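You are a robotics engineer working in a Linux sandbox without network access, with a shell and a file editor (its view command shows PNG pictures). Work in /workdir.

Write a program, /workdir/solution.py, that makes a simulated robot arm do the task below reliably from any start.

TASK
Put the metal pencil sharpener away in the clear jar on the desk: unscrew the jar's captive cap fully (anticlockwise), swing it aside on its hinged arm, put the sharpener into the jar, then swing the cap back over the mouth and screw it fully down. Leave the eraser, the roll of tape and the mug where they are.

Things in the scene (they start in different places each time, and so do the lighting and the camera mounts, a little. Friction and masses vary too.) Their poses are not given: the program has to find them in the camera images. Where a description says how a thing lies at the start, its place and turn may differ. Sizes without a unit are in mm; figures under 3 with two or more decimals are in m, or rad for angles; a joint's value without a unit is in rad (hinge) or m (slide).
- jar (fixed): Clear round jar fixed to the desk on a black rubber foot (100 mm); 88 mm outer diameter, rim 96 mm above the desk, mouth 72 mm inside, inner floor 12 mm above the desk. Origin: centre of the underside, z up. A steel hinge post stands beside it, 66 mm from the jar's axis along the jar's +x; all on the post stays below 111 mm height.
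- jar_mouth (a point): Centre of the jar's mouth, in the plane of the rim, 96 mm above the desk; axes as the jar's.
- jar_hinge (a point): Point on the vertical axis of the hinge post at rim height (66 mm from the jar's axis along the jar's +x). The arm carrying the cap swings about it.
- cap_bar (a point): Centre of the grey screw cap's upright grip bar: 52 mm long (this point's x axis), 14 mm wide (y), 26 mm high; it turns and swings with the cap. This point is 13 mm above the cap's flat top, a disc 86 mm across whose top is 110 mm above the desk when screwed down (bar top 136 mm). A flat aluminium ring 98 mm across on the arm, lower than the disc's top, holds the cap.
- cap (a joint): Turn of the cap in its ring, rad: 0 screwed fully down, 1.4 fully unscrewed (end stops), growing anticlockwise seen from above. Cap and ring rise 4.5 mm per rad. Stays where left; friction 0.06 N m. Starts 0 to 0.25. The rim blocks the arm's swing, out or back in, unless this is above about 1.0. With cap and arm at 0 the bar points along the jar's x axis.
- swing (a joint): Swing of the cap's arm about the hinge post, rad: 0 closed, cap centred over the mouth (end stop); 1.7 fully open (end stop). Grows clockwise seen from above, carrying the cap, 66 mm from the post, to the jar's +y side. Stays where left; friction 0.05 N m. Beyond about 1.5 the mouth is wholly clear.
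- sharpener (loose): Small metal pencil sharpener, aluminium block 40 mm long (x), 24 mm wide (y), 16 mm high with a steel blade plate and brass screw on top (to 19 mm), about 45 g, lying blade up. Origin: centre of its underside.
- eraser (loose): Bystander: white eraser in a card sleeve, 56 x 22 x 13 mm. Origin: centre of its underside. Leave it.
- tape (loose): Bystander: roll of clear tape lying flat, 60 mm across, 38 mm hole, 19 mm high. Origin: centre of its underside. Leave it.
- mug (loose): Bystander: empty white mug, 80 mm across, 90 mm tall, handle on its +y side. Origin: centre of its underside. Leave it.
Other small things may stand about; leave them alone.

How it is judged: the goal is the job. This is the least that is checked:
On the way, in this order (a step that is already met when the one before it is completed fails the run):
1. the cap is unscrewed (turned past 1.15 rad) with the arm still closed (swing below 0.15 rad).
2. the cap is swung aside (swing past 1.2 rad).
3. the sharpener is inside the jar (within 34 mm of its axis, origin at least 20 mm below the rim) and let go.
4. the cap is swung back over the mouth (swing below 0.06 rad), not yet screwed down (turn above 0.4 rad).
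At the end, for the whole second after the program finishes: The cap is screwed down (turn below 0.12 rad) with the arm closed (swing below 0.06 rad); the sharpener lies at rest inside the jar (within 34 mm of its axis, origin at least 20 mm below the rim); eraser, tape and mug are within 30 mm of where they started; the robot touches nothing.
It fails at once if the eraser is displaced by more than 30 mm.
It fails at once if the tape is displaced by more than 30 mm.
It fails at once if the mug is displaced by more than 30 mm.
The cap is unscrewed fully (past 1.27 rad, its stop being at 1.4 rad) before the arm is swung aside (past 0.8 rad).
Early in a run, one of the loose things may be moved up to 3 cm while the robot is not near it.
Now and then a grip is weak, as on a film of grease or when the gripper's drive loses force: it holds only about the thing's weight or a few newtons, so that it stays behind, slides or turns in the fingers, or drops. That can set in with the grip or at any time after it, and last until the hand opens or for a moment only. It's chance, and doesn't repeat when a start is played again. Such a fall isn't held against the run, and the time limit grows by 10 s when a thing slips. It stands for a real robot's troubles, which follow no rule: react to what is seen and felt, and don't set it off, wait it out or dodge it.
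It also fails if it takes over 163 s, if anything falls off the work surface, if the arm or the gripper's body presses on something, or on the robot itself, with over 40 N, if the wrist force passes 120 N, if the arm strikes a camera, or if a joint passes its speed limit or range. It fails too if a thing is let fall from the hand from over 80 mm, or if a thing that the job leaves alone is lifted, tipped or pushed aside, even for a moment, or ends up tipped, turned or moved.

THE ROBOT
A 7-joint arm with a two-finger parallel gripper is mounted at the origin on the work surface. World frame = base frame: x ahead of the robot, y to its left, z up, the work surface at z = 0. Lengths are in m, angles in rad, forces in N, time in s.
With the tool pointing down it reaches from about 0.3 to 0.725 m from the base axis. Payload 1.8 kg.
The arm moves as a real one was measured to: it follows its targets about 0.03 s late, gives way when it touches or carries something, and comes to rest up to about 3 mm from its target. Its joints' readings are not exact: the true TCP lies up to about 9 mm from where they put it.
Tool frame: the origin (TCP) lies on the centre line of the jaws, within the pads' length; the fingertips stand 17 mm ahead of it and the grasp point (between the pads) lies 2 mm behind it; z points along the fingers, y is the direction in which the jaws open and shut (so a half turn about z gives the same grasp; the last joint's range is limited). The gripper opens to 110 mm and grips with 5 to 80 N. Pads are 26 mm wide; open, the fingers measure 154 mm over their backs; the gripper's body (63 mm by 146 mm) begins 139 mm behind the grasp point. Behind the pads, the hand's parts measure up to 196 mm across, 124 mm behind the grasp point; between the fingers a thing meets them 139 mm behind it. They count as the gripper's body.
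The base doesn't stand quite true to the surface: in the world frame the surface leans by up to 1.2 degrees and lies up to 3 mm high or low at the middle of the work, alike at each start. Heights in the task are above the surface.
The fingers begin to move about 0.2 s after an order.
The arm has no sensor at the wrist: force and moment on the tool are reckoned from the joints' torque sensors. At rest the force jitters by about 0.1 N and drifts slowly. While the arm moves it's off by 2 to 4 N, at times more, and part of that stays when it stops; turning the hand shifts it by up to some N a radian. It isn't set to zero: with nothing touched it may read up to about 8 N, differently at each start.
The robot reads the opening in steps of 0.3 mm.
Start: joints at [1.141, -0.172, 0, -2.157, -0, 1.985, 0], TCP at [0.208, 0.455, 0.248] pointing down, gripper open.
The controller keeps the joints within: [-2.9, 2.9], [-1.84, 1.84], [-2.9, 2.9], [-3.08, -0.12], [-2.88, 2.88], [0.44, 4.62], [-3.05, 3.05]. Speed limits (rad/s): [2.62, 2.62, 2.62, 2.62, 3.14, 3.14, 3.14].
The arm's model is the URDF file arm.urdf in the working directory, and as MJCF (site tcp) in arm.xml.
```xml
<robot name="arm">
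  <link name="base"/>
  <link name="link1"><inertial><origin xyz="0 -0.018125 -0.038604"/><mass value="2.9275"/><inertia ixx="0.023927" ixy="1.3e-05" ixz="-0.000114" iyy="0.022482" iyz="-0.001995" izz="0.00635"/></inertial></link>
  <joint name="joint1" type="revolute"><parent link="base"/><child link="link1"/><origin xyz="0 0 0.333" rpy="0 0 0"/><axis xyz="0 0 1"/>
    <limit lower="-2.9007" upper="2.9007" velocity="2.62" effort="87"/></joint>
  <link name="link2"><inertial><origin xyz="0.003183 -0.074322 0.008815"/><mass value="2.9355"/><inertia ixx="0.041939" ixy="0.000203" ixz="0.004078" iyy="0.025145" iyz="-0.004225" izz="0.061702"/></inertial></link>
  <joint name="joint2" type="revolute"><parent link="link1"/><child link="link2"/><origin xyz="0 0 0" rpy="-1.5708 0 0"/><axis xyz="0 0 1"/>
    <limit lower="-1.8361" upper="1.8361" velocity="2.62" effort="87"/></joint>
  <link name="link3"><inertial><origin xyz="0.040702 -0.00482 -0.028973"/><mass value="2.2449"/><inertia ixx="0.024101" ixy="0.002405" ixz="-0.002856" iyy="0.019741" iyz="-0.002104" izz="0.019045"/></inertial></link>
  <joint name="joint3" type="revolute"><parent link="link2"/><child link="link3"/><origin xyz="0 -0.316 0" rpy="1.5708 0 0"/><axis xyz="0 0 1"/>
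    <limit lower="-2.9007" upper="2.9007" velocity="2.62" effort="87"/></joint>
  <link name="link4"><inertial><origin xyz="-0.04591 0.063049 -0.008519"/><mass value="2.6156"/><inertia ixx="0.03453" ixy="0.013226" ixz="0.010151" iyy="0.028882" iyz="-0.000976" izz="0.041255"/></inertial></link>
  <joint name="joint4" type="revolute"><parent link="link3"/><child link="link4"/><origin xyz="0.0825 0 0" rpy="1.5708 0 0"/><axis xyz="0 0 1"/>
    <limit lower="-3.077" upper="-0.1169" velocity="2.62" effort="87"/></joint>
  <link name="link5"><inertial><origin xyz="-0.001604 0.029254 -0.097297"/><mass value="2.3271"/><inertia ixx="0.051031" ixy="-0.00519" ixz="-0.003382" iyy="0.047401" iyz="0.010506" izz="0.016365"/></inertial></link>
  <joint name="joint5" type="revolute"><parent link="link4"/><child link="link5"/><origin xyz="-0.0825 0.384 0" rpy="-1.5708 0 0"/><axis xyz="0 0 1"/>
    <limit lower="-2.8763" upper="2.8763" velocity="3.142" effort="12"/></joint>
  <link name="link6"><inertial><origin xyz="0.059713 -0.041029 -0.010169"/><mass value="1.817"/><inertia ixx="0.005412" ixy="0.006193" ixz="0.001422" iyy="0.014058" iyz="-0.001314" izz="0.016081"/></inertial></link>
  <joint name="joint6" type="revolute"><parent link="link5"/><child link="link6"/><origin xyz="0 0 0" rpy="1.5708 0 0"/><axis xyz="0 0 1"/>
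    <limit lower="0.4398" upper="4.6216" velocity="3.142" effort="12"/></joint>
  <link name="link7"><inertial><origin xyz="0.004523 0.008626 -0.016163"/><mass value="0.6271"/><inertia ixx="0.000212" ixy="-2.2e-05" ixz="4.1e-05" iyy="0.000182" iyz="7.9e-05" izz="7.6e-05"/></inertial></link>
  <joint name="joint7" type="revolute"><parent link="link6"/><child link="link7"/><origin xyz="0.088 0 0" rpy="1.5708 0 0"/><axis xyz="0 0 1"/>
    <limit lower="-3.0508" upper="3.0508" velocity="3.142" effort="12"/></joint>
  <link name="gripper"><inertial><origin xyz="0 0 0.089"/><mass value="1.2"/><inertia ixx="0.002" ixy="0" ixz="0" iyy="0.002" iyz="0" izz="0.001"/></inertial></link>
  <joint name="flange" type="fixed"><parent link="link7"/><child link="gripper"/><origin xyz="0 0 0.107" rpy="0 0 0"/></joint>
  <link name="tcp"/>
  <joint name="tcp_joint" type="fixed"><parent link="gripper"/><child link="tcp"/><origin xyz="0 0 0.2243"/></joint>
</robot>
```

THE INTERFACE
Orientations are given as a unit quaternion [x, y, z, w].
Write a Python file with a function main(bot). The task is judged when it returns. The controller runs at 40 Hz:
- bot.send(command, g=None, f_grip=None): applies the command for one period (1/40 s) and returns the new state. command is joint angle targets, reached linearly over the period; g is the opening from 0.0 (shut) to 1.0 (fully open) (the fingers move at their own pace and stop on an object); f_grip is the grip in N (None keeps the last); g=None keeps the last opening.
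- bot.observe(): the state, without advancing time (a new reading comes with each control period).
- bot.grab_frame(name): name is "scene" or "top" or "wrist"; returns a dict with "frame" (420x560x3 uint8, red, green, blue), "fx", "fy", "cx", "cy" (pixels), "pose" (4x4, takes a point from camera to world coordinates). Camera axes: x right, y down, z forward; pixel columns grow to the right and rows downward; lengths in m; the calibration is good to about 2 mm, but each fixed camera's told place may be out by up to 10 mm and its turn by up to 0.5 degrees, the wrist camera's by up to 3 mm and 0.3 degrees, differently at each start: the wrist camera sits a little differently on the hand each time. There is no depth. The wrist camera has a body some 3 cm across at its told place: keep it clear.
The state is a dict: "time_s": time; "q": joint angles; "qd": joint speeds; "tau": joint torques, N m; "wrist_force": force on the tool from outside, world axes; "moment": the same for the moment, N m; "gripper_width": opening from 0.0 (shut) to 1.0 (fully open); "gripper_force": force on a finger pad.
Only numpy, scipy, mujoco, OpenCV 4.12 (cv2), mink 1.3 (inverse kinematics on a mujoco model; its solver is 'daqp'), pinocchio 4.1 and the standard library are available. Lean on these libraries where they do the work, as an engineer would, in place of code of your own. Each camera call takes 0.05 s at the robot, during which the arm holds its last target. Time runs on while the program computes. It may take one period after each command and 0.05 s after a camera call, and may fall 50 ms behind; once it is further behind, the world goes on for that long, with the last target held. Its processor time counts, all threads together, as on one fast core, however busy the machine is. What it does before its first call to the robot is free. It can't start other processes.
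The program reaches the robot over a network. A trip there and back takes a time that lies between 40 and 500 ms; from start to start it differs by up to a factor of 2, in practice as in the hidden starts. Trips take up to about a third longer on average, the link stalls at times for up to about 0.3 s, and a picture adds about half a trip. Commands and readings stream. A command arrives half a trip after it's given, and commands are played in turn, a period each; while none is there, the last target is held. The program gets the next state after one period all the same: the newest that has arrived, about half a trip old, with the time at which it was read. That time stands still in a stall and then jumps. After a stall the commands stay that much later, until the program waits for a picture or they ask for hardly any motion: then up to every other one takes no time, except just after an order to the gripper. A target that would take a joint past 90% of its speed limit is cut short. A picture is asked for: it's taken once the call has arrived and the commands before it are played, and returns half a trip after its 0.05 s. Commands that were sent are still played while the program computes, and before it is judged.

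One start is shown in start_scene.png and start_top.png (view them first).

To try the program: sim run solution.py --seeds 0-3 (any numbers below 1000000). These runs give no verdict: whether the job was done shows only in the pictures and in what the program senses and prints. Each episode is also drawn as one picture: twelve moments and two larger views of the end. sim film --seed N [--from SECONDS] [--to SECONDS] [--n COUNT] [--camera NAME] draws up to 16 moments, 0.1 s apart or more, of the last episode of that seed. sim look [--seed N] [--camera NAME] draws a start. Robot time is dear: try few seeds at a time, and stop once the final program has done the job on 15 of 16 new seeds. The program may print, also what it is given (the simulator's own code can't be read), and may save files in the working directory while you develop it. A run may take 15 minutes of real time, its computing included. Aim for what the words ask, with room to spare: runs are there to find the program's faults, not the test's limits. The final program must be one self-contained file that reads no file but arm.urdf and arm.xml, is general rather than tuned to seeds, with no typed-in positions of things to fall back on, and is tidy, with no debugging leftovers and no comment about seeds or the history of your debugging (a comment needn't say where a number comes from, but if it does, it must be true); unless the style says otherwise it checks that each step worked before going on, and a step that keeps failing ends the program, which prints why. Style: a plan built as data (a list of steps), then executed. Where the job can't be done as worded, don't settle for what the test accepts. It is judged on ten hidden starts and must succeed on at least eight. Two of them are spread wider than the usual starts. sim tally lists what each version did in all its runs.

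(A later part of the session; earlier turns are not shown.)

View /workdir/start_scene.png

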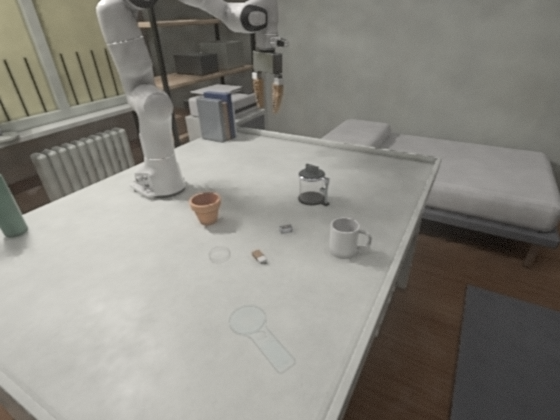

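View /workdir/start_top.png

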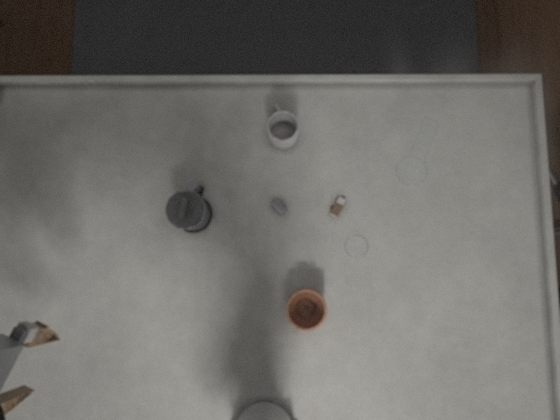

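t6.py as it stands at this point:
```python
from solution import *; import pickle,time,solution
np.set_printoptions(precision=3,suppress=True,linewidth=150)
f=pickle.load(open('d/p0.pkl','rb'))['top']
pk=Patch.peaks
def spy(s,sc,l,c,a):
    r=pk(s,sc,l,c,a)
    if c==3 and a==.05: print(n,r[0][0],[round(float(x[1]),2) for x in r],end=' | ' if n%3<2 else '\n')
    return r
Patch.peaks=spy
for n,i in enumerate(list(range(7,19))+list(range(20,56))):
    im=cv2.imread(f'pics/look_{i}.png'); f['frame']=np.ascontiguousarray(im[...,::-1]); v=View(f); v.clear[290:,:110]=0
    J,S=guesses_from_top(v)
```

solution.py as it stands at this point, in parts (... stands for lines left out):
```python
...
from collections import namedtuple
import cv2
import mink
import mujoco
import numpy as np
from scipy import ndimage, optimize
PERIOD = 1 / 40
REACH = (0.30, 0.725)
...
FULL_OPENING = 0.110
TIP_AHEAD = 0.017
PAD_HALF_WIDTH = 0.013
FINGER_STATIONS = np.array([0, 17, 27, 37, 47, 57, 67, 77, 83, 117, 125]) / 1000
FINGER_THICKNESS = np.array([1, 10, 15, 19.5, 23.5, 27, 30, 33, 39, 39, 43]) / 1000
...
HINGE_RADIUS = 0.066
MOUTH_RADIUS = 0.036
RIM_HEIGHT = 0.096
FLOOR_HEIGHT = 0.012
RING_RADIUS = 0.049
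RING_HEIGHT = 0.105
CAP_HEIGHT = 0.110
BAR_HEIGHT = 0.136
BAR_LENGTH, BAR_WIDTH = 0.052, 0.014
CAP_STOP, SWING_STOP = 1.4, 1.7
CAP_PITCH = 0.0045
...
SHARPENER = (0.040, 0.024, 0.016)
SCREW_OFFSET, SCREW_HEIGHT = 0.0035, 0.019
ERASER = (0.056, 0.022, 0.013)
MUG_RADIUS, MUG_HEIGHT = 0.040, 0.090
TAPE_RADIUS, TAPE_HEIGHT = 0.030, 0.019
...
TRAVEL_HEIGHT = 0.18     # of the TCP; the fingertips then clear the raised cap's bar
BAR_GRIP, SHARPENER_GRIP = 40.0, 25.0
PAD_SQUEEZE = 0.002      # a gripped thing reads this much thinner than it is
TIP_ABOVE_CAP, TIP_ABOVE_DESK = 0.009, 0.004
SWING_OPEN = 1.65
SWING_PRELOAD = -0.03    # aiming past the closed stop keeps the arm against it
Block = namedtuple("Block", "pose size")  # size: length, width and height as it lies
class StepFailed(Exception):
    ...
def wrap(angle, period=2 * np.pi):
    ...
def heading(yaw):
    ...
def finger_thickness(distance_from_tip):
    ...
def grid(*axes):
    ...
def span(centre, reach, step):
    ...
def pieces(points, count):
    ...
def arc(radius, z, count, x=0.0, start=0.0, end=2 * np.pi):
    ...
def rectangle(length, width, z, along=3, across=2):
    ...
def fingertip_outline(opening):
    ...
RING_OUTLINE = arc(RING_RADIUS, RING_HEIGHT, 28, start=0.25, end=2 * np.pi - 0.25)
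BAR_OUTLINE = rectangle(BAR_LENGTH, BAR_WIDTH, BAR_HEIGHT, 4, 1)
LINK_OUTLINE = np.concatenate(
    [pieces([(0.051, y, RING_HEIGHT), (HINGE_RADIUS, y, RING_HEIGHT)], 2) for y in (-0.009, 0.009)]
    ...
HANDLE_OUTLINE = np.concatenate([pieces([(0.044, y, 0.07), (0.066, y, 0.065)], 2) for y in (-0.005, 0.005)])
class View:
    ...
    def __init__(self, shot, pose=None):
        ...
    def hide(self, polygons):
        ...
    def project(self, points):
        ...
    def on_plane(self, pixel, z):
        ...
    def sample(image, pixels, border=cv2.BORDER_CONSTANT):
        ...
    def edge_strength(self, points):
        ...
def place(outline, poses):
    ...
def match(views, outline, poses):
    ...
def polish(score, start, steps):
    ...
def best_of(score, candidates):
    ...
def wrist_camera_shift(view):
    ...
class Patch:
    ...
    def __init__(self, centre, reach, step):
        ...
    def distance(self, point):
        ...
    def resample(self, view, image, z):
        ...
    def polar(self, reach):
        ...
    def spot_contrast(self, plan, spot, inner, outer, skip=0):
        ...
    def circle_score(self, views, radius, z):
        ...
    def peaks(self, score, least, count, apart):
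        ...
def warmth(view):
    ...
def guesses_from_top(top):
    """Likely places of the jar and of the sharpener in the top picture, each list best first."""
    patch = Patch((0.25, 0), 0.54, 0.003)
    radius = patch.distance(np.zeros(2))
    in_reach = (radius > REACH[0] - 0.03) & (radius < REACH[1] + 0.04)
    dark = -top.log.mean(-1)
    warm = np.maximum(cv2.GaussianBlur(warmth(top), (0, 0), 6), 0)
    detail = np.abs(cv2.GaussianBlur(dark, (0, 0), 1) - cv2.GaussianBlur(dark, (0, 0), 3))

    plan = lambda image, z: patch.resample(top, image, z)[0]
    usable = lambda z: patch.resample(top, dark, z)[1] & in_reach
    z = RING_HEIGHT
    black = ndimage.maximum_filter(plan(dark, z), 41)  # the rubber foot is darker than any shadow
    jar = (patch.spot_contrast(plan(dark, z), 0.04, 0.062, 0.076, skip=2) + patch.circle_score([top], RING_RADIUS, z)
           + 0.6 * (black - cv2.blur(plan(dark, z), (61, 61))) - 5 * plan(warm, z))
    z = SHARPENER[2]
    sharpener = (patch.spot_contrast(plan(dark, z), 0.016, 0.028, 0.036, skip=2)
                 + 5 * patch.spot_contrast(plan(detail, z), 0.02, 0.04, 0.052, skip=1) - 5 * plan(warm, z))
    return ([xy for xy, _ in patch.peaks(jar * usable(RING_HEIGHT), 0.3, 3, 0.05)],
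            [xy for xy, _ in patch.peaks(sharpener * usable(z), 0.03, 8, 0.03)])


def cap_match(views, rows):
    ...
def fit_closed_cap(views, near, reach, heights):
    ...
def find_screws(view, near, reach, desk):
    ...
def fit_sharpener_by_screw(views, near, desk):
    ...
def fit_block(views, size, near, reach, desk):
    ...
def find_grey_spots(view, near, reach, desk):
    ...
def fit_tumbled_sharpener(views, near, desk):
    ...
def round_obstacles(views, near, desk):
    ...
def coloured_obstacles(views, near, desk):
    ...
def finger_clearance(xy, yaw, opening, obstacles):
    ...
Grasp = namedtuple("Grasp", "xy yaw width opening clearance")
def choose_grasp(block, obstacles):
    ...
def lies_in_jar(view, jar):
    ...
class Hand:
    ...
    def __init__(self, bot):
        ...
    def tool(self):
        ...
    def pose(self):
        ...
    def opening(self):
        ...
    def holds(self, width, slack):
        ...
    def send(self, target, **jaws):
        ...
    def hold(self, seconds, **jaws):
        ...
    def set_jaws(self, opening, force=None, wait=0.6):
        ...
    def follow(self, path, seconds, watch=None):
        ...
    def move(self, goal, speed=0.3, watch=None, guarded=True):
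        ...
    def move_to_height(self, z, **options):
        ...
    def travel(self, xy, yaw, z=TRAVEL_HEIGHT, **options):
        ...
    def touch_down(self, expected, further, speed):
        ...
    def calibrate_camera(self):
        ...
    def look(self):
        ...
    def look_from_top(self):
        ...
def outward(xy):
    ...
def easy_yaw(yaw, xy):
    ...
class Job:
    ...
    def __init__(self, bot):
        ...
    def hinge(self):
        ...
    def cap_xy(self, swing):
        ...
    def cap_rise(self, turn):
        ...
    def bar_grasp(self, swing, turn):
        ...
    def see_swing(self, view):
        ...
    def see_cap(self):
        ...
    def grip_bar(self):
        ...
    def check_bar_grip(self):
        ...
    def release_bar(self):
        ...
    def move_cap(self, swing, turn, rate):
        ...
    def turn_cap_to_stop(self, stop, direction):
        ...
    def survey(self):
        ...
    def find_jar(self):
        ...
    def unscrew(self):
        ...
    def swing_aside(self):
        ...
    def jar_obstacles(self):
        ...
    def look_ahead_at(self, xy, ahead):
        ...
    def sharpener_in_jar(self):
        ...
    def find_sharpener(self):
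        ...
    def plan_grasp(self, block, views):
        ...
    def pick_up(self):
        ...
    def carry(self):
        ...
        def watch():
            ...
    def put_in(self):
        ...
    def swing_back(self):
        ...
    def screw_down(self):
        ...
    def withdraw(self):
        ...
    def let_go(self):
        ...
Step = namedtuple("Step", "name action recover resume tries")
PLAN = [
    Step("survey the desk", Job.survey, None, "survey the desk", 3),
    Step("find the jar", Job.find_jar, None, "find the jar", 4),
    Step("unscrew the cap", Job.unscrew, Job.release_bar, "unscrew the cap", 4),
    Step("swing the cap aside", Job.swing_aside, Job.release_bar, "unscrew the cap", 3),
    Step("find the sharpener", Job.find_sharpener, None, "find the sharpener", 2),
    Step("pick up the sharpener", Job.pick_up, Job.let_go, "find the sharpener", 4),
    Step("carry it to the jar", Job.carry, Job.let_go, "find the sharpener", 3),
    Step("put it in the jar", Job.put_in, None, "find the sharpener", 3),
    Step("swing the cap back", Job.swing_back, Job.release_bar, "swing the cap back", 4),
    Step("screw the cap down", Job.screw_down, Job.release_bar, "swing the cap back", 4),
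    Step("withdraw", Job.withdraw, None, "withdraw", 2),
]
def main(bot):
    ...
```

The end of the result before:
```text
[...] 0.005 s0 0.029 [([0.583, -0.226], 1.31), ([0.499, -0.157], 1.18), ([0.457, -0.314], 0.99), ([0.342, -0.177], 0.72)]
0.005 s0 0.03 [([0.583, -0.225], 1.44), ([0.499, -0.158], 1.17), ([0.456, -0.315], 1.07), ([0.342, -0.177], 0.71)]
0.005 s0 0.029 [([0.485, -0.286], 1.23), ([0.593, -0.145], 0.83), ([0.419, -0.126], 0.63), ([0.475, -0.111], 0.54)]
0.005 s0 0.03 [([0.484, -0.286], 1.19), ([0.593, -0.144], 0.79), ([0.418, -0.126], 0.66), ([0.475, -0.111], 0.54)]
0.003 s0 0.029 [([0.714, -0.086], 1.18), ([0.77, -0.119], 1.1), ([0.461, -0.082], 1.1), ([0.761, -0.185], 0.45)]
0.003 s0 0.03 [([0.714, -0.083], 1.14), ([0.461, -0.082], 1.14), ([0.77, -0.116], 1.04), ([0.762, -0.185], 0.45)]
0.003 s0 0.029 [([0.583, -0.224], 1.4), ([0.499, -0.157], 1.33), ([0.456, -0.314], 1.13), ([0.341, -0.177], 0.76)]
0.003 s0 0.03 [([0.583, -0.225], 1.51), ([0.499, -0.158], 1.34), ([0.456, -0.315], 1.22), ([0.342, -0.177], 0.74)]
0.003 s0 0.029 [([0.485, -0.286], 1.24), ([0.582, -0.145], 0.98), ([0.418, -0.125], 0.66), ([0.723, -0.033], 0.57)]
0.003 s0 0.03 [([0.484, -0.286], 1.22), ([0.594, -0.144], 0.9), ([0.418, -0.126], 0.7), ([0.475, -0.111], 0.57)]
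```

```bash
cd /workdir; python - <<'E'
s=open('solution.py').read()
s=s.replace("ndimage.maximum_filter(plan(dark, z), 41)","ndimage.maximum_filter(plan(dark - 3 * cv2.dilate(np.maximum(warmth(top), 0), np.ones((7, 7))), z), 41)")
open('solution.py','w').write(s)
E
python t6.py; cat solution.py devtail.py > dev.py; sim run dev.py --seeds 1-2
```

```text
0 [0.568 0.132] [1.56, 1.1, 1.09] | 1 [0.541 0.225] [1.91, 1.45, 0.91] | 2 [0.556 0.168] [1.72, 1.36, 1.26]
3 [0.577 0.102] [1.61, 1.43, 1.08] | 4 [0.481 0.105] [1.73, 1.34, 1.32] | 5 [0.592 0.036] [1.78, 1.09, 1.03]
6 [0.505 0.186] [1.54, 1.15, 1.07] | 7 [0.544 0.132] [1.69, 1.33, 1.12] | 8 [0.544 0.12 ] [1.49, 1.49, 1.02]
9 [0.442 0.045] [1.73, 1.31, 1.26] | 10 [ 0.61  -0.003] [1.28, 1.26, 0.82] | 11 [0.487 0.036] [1.86, 1.39, 1.25]
12 [0.574 0.198] [1.77, 1.32, 1.18] | 13 [0.484 0.165] [1.78, 1.16, 1.03] | 14 [0.634 0.198] [1.59, 1.18, 0.73]
15 [0.493 0.177] [1.71, 1.02, 0.57] | 16 [0.415 0.132] [2.05, 0.95, 0.76] | 17 [0.634 0.009] [1.57, 1.16, 1.04]
18 [0.556 0.096] [1.78, 1.46, 1.18] | 19 [0.583 0.18 ] [1.6, 0.98, 0.94] | 20 [0.58  0.039] [1.74, 1.13, 0.74]
21 [0.592 0.069] [1.26, 1.05, 0.56] | 22 [0.529 0.078] [1.81, 1.5, 1.48] | 23 [0.658 0.153] [1.27, 1.23, 0.75]
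24 [0.505 0.174] [1.68, 1.37, 0.94] | 25 [0.448 0.081] [1.63, 1.14, 0.99] | 26 [0.562 0.102] [1.75, 1.19, 0.9]
27 [0.541 0.033] [1.47, 1.36, 1.16] | 28 [0.496 0.057] [1.38, 1.21, 1.18] | 29 [0.463 0.105] [1.77, 1.33, 1.11]
30 [0.448 0.021] [1.85, 1.16, 1.08] | 31 [0.586 0.144] [1.65, 1.21, 0.94] | 32 [0.541 0.012] [1.34, 1.29, 0.83]
33 [0.625 0.183] [1.4, 1.31, 0.72] | 34 [0.535 0.129] [1.46, 1.19, 1.15] | 35 [0.469 0.003] [1.6, 1.16, 0.92]
36 [0.463 0.144] [1.8, 1.43, 1.18] | 37 [0.541 0.174] [1.58, 1.5, 1.32] | 38 [0.61  0.003] [1.82, 0.99, 0.91]
39 [0.547 0.087] [1.77, 0.64, 0.62] | 40 [0.508 0.12 ] [1.55, 1.21, 1.16] | 41 [0.652 0.063] [1.2, 0.85, 0.39]
42 [0.55  0.039] [1.6, 1.1, 0.83] | 43 [0.43  0.036] [1.71, 1.2, 1.16] | 44 [0.556 0.021] [1.58, 0.77, 0.63]
45 [0.598 0.027] [1.55, 1.28, 1.18] | 46 [0.604 0.141] [1.72, 1.15, 1.06] | 47 [0.559 0.09 ] [1.34, 1.27, 1.24]
seed 1: ran (69.51 s, 0.38 s of it while the program computed)
  peaks (forces smoothed over 0.04 s; joint_speed as a share of its limit): {'wrist_N': 13.48, 'joint_speed': 0.55}
  printed:
           wrist_camera_shift (array([ 0.001 ,  0.0013, -0.0006]), np.float64(2.2662816047668457))
       0.0 s  done: survey the desk
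        #0 find_jar t=4.3 z=0.2090 dev=[-0.7 -0.1 -1. ] F=[-1.   2.  -1.3] Mz=-0.08 w=110.1
           fit_closed_cap (array([0.5543, 0.2527, 0.    , 0.3947, 0.5616]), np.float64(1.9874086380004883))
        #1 find_jar t=6.2 z=0.1793 dev=[-0.3 -0.1 -0.7] F=[-1.6  0.2  0.9] Mz=-0.19 w=110.1
           fit_closed_cap (array([0.5545, 0.2526, 0.0033, 0.4076, 0.5611]), np.float64(2.08158278465271))
       6.2 s  done: find the jar
        #2 grip_bar t=9.1 z=0.1387 dev=[-0.9 -0.2 -0.7] F=[-2.  -0.6  3.2] Mz=-0.34 w=11.9
        #3 turn_cap_to_stop t=12.7 z=0.1447 dev=[-1.9 -0.8 -0.2] F=[-0.2  0.4  0.7] Mz=-0.80 w=12.4
      13.1 s  done: unscrew the cap
        #4 see_cap t=19.3 z=0.1795 dev=[-0.4  0.6 -0.5] F=[-2.5  0.9 -0.1] Mz=-0.20 w=110.1
           cap swing 1.605 turn 1.263 off [0.1 0. ]
      19.3 s  done: swing the cap aside
        #5 look_ahead_at t=23.1 z=0.1793 dev=[ 0.5  0.4 -0.7] F=[-3.1  2.1  0.9] Mz=-0.23 w=110.1
        #6 look_ahead_at t=26.2 z=0.1791 dev=[-0.9  0.2 -0.9] F=[-2.9  1.9  0.1] Mz=-0.23 w=110.1
           fit_sharpener_by_screw Block(pose=array([ 0.5039, -0.1528,  0.0048,  0.9953]), size=(0.04, 0.024, 0.016))
           round_obstacles [[0.583, -0.226, 0.031, 0.019], [0.5, -0.159, 0.031, 0.019]]
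           coloured_obstacles 0
           choose_grasp Grasp(xy=array([ 0.5039, -0.1528]), yaw=np.float64(0.995253411224995), width=0.024, opening=np.float64(0.04), clearance=np.float64(0.0444689639848581))
      26.2 s  done: find the sharpener
        #7 touch_down t=31.5 z=0.0216 dev=[-0.7  0.4  5.8] F=[-2.8  3.6 13.4] Mz=-0.09 w=40.0
        #8 pick_up t=34.3 z=0.0509 dev=[-1.2  0.4 -0.8] F=[-0.5  0.8 -0.7] Mz=-0.10 w=21.7
      34.3 s  done: pick up the sharpener
        #9 carry t=39.4 z=0.1788 dev=[-0.2 -0.9 -1.2] F=[ 1.5  0.  -0.1] Mz=-0.25 w=21.7
      39.4 s  done: carry it to the jar
        #10 touch_down t=43.6 z=0.0711 dev=[-2.2 -0.4  6.6] F=[-5.1  0.6 14.4] Mz=-0.16 w=21.7
        #11 sharpener_in_jar t=48.9 z=0.1795 dev=[-0.  -0.3 -0.5] F=[-0.7 -0.2 -0.3] Mz=-0.17 w=28.6
           lies_in_jar True
      48.9 s  done: put it in the jar
        #12 see_cap t=51.3 z=0.1794 dev=[-0.8 -0.  -0.6] F=[-1.5 -0.3  2.1] Mz=-0.29 w=110.1
           cap swing 1.605 turn 1.248 off [ 0.1 -0.1]
        #13 grip_bar t=54.2 z=0.1435 dev=[-0.4  0.3 -0.7] F=[-2.4  1.3  0.7] Mz=-0.23 w=12.1
        #14 swing_back t=58.5 z=0.1435 dev=[-2.   0.2 -1.5] F=[-0.7  7.   0.2] Mz=-0.53 w=11.9
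           held swing 0.015
      58.5 s  done: swing the cap back
        #15 turn_cap_to_stop t=62.3 z=0.1369 dev=[-2.8  2.3 -1.7] F=[-4.3  2.8 -2.4] Mz=-0.01 w=12.1
        #16 see_cap t=66.0 z=0.1795 dev=[-0.3  0.6 -0.5] F=[-1.9 -1.1  1.8] Mz=-0.32 w=110.1
           cap swing -0.010 turn -0.065 off [-0.6 -0. ]
      66.0 s  done: screw the cap down
        #17 withdraw t=67.7 z=0.2194 dev=[-0.3  0.6 -0.6] F=[-2.4 -1.1  0.3] Mz=-0.32 w=110.1
      67.7 s  done: withdraw
    d/r_554_252.pkl
seed 2: ran (61.93 s, 0.38 s of it while the program computed)
  peaks (forces smoothed over 0.04 s; joint_speed as a share of its limit): {'wrist_N': 18.15, 'joint_speed': 0.48}
  printed:
           wrist_camera_shift (array([ 0.0012, -0.0017, -0.0004]), np.float64(2.508878469467163))
       0.0 s  done: survey the desk
        #0 find_jar t=4.1 z=0.2090 dev=[-0.8 -0.  -1. ] F=[ 0.9 -2.6  1.3] Mz=0.02 w=110.1
           fit_closed_cap (array([ 0.5531,  0.1778,  0.    , -0.4842, -0.1953]), np.float64(2.09796404838562))
        #1 find_jar t=5.6 z=0.1791 dev=[-0.7  0.1 -0.9] F=[-1.7 -0.7  1.3] Mz=-0.12 w=110.1
           fit_closed_cap (array([ 0.5533,  0.1775,  0.0003, -0.3574, -0.1957]), np.float64(2.0238852500915527))
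       5.6 s  done: find the jar
        #2 grip_bar t=8.5 z=0.1355 dev=[-0.7  0.2 -0.8] F=[-3.9 -0.3  1.6] Mz=-0.25 w=11.9
        #3 turn_cap_to_stop t=11.8 z=0.1415 dev=[-2.  -0.2 -0.4] F=[-1.7 -2.3  1.4] Mz=-0.83 w=12.4
      12.2 s  done: unscrew the cap
        #4 see_cap t=18.2 z=0.1796 dev=[ 0.4  0.2 -0.4] F=[-1.6 -1.3 -0.9] Mz=-0.03 w=110.1
           cap swing 1.585 turn 1.392 off [-0.1 -1. ]
      18.2 s  done: swing the cap aside
        #5 look_ahead_at t=21.2 z=0.1797 dev=[-0.5  0.3 -0.3] F=[-0.9 -1.4 -1.1] Mz=-0.03 w=110.1
        #6 look_ahead_at t=22.9 z=0.1795 dev=[-0.9 -0.3 -0.5] F=[-0.6 -1.8 -0.1] Mz=0.01 w=110.1
           fit_sharpener_by_screw Block(pose=array([ 0.5835, -0.1419,  0.0048,  0.1172]), size=(0.04, 0.024, 0.016))
           round_obstacles [[0.486, -0.284, 0.031, 0.019], [0.591, -0.142, 0.031, 0.019]]
           coloured_obstacles 0
           choose_grasp Grasp(xy=array([ 0.5835, -0.1419]), yaw=np.float64(0.11718024250626105), width=0.024, opening=np.float64(0.04), clearance=np.float64(0.10926287243439059))
      22.9 s  done: find the sharpener
        #7 touch_down t=27.1 z=0.0234 dev=[-1.1 -0.2  7.6] F=[-3.3 -1.1 15.3] Mz=-0.03 w=40.0
        #8 pick_up t=29.9 z=0.0524 dev=[-1.3 -0.1 -1. ] F=[-0.7 -2.2 -0.7] Mz=-0.08 w=21.7
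      29.9 s  done: pick up the sharpener
        #9 carry t=34.2 z=0.1789 dev=[-0.4 -0.7 -1.1] F=[-1.6 -1.8 -0.6] Mz=-0.13 w=21.7
      34.2 s  done: carry it to the jar
        #10 touch_down t=38.3 z=0.0704 dev=[-1.4  0.   8.9] F=[-5.7 -1.1 18.8] Mz=-0.02 w=21.7
        #11 sharpener_in_jar t=42.3 z=0.1795 dev=[ 0.1 -0.1 -0.5] F=[-1.9 -1.3 -1. ] Mz=-0.15 w=28.6
           lies_in_jar True
      42.3 s  done: put it in the jar
        #12 see_cap t=44.5 z=0.1795 dev=[ 0.1  0.  -0.5] F=[-0.1 -0.2  0.7] Mz=-0.01 w=110.1
           cap swing 1.605 turn 1.327 off [-1.4 -0.6]
        #13 grip_bar t=47.3 z=0.1421 dev=[0.2 0.  0.5] F=[-0.3 -1.2  0.6] Mz=0.09 w=11.9
        #14 swing_back t=51.5 z=0.1411 dev=[-2.2 -0.2 -0.7] F=[-1.1  1.5  0.2] Mz=-0.27 w=11.9
           held swing -0.005
      51.5 s  done: swing the cap back
        #15 turn_cap_to_stop t=55.1 z=0.1346 dev=[-2.   3.7 -1. ] F=[-2.8  2.7 -1.6] Mz=0.25 w=11.9
        #16 see_cap t=58.7 z=0.1796 dev=[ 0.2  0.5 -0.4] F=[-1.5 -1.6 -0.6] Mz=-0.05 w=110.1
           cap swing 0.000 turn 0.022 off [-0.6 -0.4]
      58.7 s  done: screw the cap down
        #17 withdraw t=60.2 z=0.2192 dev=[-0.4  0.4 -0.8] F=[-1.  -1.8  0.7] Mz=-0.03 w=110.1
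      60.2 s  done: withdraw
    d/r_553_177.pkl
seed 1 drawn, picture: /workdir/pics/film_7_1.png
seed 2 drawn, picture: /workdir/pics/film_7_2.png
2 run
```

```bash
cd /workdir; cat > show.py <<'E'
import sys,pickle,cv2,numpy as np
L=pickle.load(open(sys.argv[1],'rb')); K=[int(k) for k in sys.argv[2:]]
I=[]
for k in K:
    v=L['views'][k]; im=np.clip(v['frame'][...,::-1]*1.3,0,255).astype(np.uint8)
    c,_=cv2.findContours(v['clear'].astype(np.uint8),cv2.RETR_LIST,cv2.CHAIN_APPROX_NONE); im=np.ascontiguousarray(im); cv2.drawContours(im,c,-1,(0,255,0),1)
    cv2.putText(im,f"{k} {v['who']}",(5,20),0,.6,(0,255,255)); I.append(im)
while len(I)%3: I.append(I[0]*0)
cv2.imwrite('m.png',np.vstack([np.hstack(I[i:i+3]) for i in range(0,len(I),3)]))
E
python show.py d/r_554_252.pkl 1 3 4 6 7 8 10 11 16; sim film --seed 1 --from 42 --to 46.5 --n 8 --camera scene
```

View /workdir/m.png

View /workdir/pics/film_7_1.png

```text
picture: /workdir/pics/part_0_1.png
```

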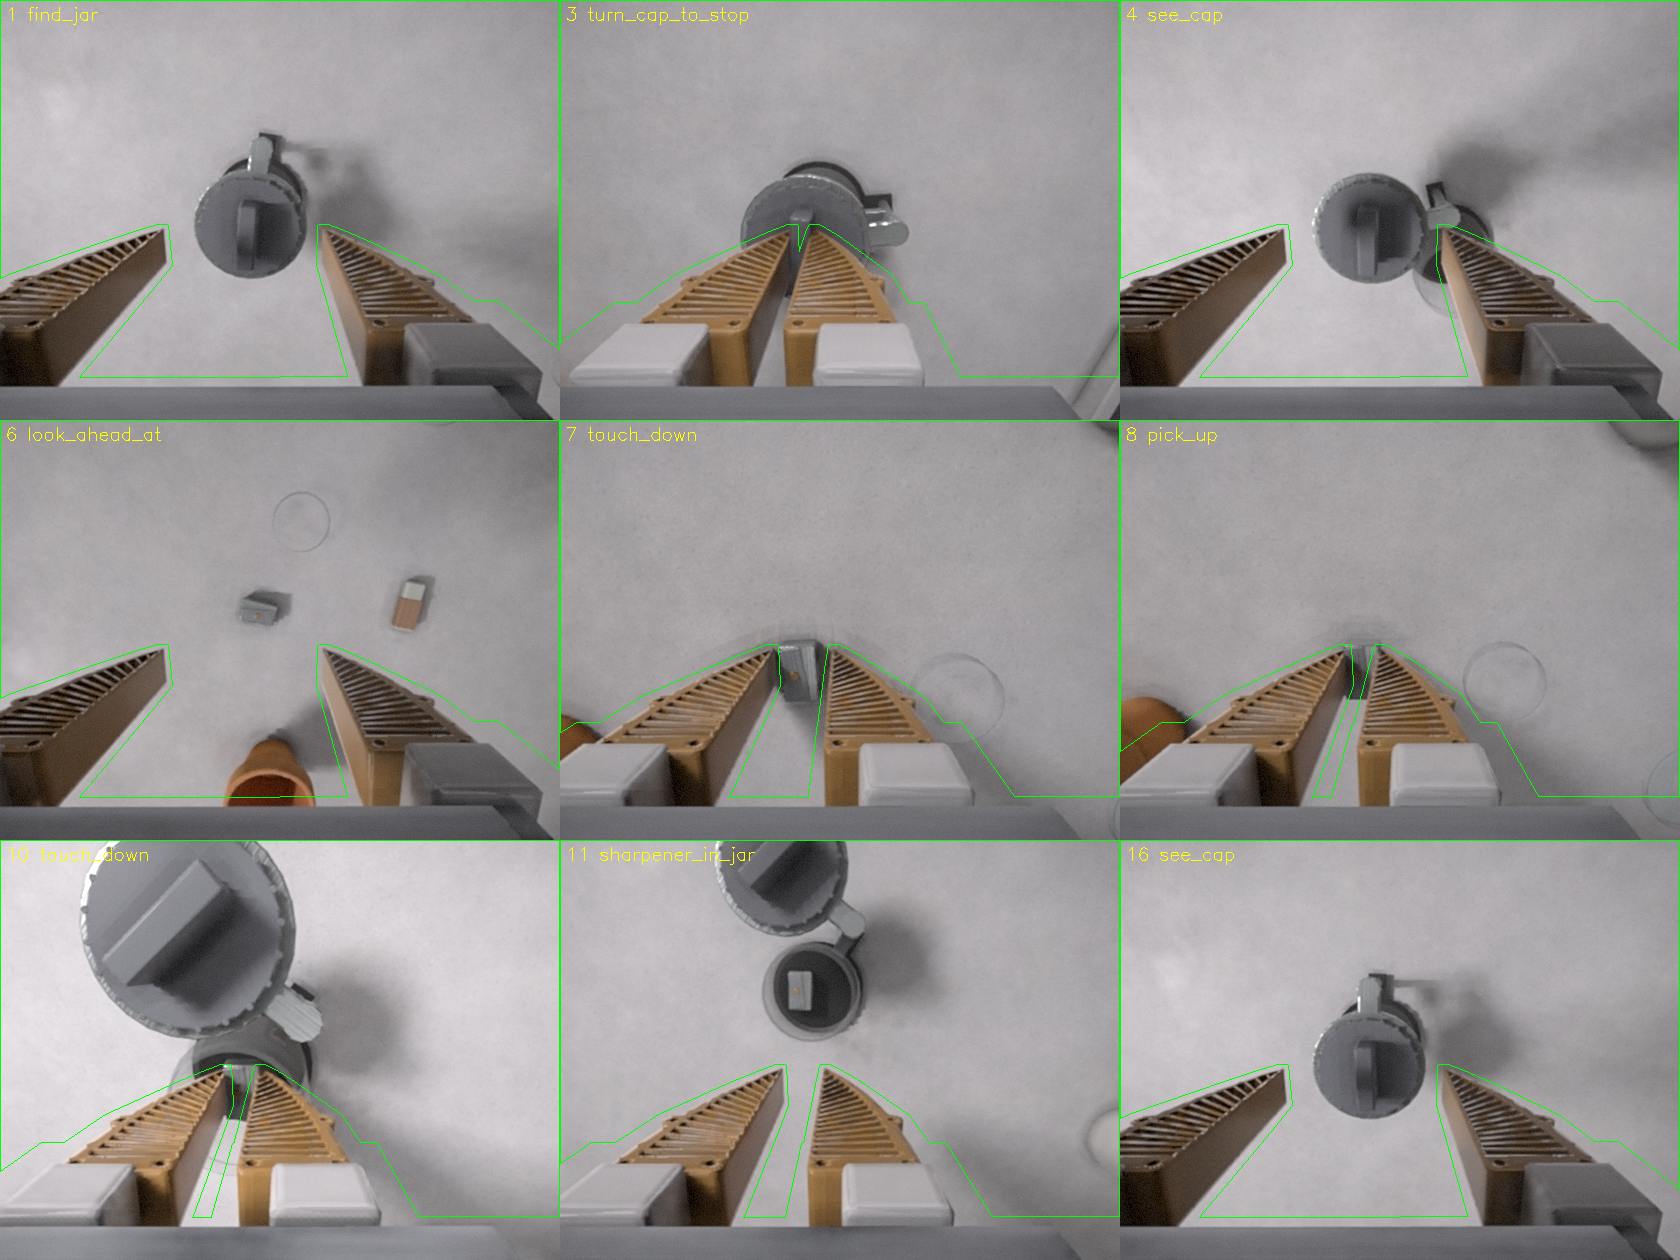

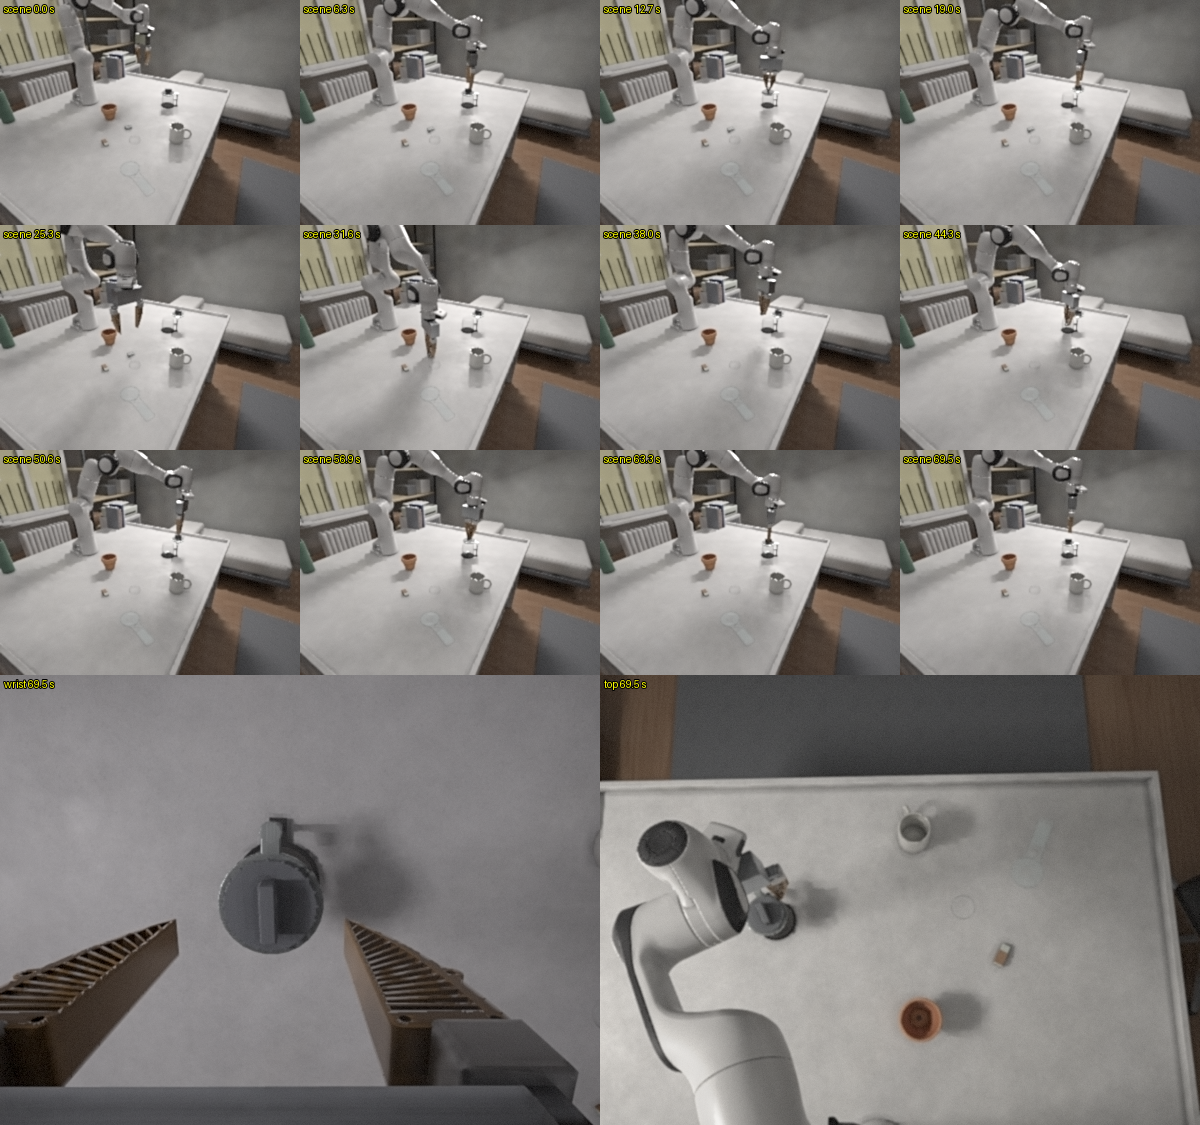

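```bash
cd /workdir; cat > t8.py <<'E'
from solution import *; import pickle,glob
np.set_printoptions(precision=3,suppress=True,linewidth=150)
def V(d):
    v=View(d); v.clear=d['clear'].astype(np.float32); v.slopes=[s*v.clear[...,None] for s in v.slopes]; return v
def radon(v,xy,z,yaws):
    P=np.array([[(x,y,z) for x in np.linspace(-.022,.022,30)] for y in np.arange(-.014,.0141,.0007)])
    s=v.edge_strength(place(P,grid([xy[0]],[xy[1]],[0],yaws)))
    return yaws[np.argmax((np.expm1(s)**2).sum(1))],yaws[np.argmax((s**2).sum(1))]
I=[]
for fn in glob.glob('d/r_*'):
    L=pickle.load(open(fn,'rb')); j=L['jar']; print(fn,j)
    for k,d in enumerate(L['views']):
        if d['who'] in('see_cap','find_jar'):
            v=V(d); t=d['target']; c=t[:2] if k else j[:2]; z=j[2]+(0.006 if np.linalg.norm(c-j[:2])>.05 else 0)
            sc=lambda p:match([v],RING_OUTLINE,p); p=best_of(sc,grid(span(c[0],.008,.001),span(c[1],.008,.001),[z],[j[3]]))
            yaws=span(t[3] if k else j[3],.4,.005)
            o=[yaws[np.argmax(match([v],O,grid(p[:1],p[1:2],[z],yaws)))] for O in (BAR_OUTLINE,rectangle(.052,.014,BAR_HEIGHT,1,1))]
            print(k,d['who'],round(t[3]-j[3],3),np.array(o)-j[3],np.array(radon(v,p,z+BAR_HEIGHT,yaws))-j[3])
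            u=v.project(np.r_[p[:2],.125]).astype(int); im=cv2.resize(v.rgb[u[1]-60:u[1]+60,u[0]-60:u[0]+60,::-1],None,fx=3,fy=3,interpolation=cv2.INTER_CUBIC); I.append(np.clip(im*1.8,0,255).astype(np.uint8))
    h=Hand.__new__(Hand); m=mujoco.MjModel.from_xml_path('arm.xml'); h.measured=mink.Configuration(m)
    out=[]
    for t,s in L['states'][::5]:
        if 0.08<s['gripper_width']<0.13 and s['time_s']>5:
            h.state=s; out.append((round(h.pose()[3]-j[3],2),round(s['moment'][2],2)))
    print(' '.join('%g:%g'%o for o in out))
cv2.imwrite('m.png',np.vstack([np.hstack(I[:5]),np.hstack(I[5:10])]))
E
python t8.py
```

View /workdir/m.png

```text
d/r_553_177.pkl [ 0.553  0.178 -0.    -0.357]
0 find_jar 0.643 [0.115 0.12 ] [0.16 0.14]
1 find_jar 0.162 [0.167 0.097] [0.177 0.142]
4 see_cap -0.24 [-0.2   -0.235] [-0.225 -0.235]
12 see_cap -0.193 [-0.263 -0.233] [-0.218 -0.248]
16 see_cap 0.02 [ 0.   -0.04] [0.055 0.06 ]
0.16:-0.27 0.16:-0.27 0.16:-0.26 0.16:-0.26 0.18:-0.28 0.21:-0.26 0.29:-0.25 0.37:-0.24 0.42:-0.28 0.44:-0.25 0.62:-0.21 0.69:-0.25 0.79:-0.2 0.9:-0.19 1.02:-0.15 1.12:-0.17 1.18:-0.23 1.26:-0.21 1.35:-0.17 1.44:-0.53 1.47:-0.76 1.48:-0.83 1.48:-0.83 1.48:-0.82 1.48:-0.83 1.48:-0.74 1.44:-0.42 1.42:-0.24 1.41:-0.21 1.41:-0.17 1.38:-0.13 1.32:-0.16 1.25:-0.26 1.18:-0.18 1.07:-0.27 0.97:-0.21 0.88:-0.14 0.78:-0.09 0.64:-0.15 0.54:-0.2 0.42:-0.14 0.32:-0.22 0.21:-0.2 0.11:-0.22 0.02:-0.16 -0.06:-0.23 -0.09:-0.19 -0.12:-0.14 -0.2:-0.32 -0.22:-0.26 -0.24:-0.24 -0.24:-0.23 -0.28:0.1 -0.28:0.09 -0.28:0.08 -0.28:0.09 -0.28:0.09 -0.27:0.01 -0.23:-0.12 -0.21:-0.14 -0.2:-0.16 -0.18:-0.21 -0.17:-0.18 -0.13:-0.12 -0.02:-0.14 0.04:-0.2 0.14:-0.21 0.23:-0.26 0.33:-0.26 0.48:-0.27 0.59:-0.17 0.7:-0.22 0.78:-0.23 0.9:-0.2 1.01:-0.22 1.1:-0.19 1.17:-0.15 1.26:-0.11 1.32:-0.08 1.38:-0.12 1.41:-0.18 1.42:-0.29 1.43:-0.26 1.43:-0.27 1.43:-0.28 1.43:-0.27 1.42:-0.14 1.38:0.16 1.31:0.13 1.25:0.08 1.18:0.11 1.09:-0 0.99:-0.02 0.92:-0.11 0.76:-0.04 0.69:0 0.58:-0.08 0.44:0.01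 0.37:-0.05 0.25:-0.05 0.15:-0.03 0.08:-0 0.02:-0.02 -0.01:0 -0.05:0.21 -0.05:0.25 -0.05:0.24 -0.05:0.22 -0.05:0.23 -0.05:0.16 -0.02:-0.13 0.01:-0.08 0.01:-0.08
d/r_554_252.pkl [0.555 0.253 0.003 0.408]
0 find_jar 0.028 [0.155 0.   ] [0.075 0.08 ]
1 find_jar 0.154 [0.034 0.079] [0.044 0.029]
4 see_cap -0.24 [-0.34 -0.35] [-0.35  -0.255]
12 see_cap -0.342 [-0.357 -0.357] [-0.257 -0.257]
16 see_cap 0.02 [ 0.01  -0.005] [0.035 0.05 ]
0.15:-0.34 0.15:-0.35 0.15:-0.34 0.15:-0.35 0.15:-0.35 0.17:-0.33 0.2:-0.3 0.26:-0.31 0.32:-0.35 0.38:-0.37 0.46:-0.35 0.59:-0.29 0.67:-0.28 0.78:-0.32 0.89:-0.35 1:-0.31 1.11:-0.31 1.23:-0.29 1.31:-0.34 1.39:-0.35 1.42:-0.38 1.46:-0.68 1.48:-0.79 1.48:-0.79 1.48:-0.8 1.48:-0.8 1.48:-0.78 1.47:-0.66 1.43:-0.31 1.42:-0.22 1.41:-0.19 1.39:-0.18 1.37:-0.14 1.31:-0.15 1.24:-0.22 1.21:-0.13 1.13:-0.12 0.99:-0.18 0.89:-0.21 0.78:-0.13 0.68:-0.17 0.57:-0.29 0.46:-0.32 0.35:-0.26 0.25:-0.36 0.19:-0.32 0.09:-0.32 -0.03:-0.32 -0.09:-0.38 -0.15:-0.45 -0.2:-0.43 -0.23:-0.45 -0.24:-0.43 -0.24:-0.43 -0.35:-0.22 -0.35:-0.21 -0.35:-0.22 -0.35:-0.22 -0.35:-0.21 -0.31:-0.35 -0.27:-0.26 -0.26:-0.26 -0.22:-0.36 -0.18:-0.29 -0.14:-0.29 -0.08:-0.27 -0.01:-0.24 0.06:-0.31 0.1:-0.3 0.2:-0.21 0.28:-0.19 0.39:-0.19 0.52:-0.23 0.63:-0.37 0.76:-0.25 0.82:-0.24 0.89:-0.17 0.99:-0.11 1.11:-0.13 1.25:-0.17 1.27:-0.18 1.34:-0.1 1.39:-0.21 1.43:-0.53 1.43:-0.52 1.43:-0.55 1.43:-0.53 1.43:-0.54 1.42:-0.49 1.39:-0.11 1.35:-0.18 1.31:-0.14 1.22:-0.08 1.13:-0.1 1.08:-0.12 0.97:0.02 0.92:0 0.81:0 0.63:-0.09 0.54:-0.1 0.43:-0.18 0.3:-0.09 0.24:-0.08 0.15:-0.14 0.07:-0.13 0.03:-0.14 -0.03:-0.04 -0.05:-0.03 -0.05:-0.03 -0.05:-0.02 -0.05:-0.03 -0.05:-0.13 -0.01:-0.26 0.02:-0.26 0.02:-0.27 0.02:-0.27
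```

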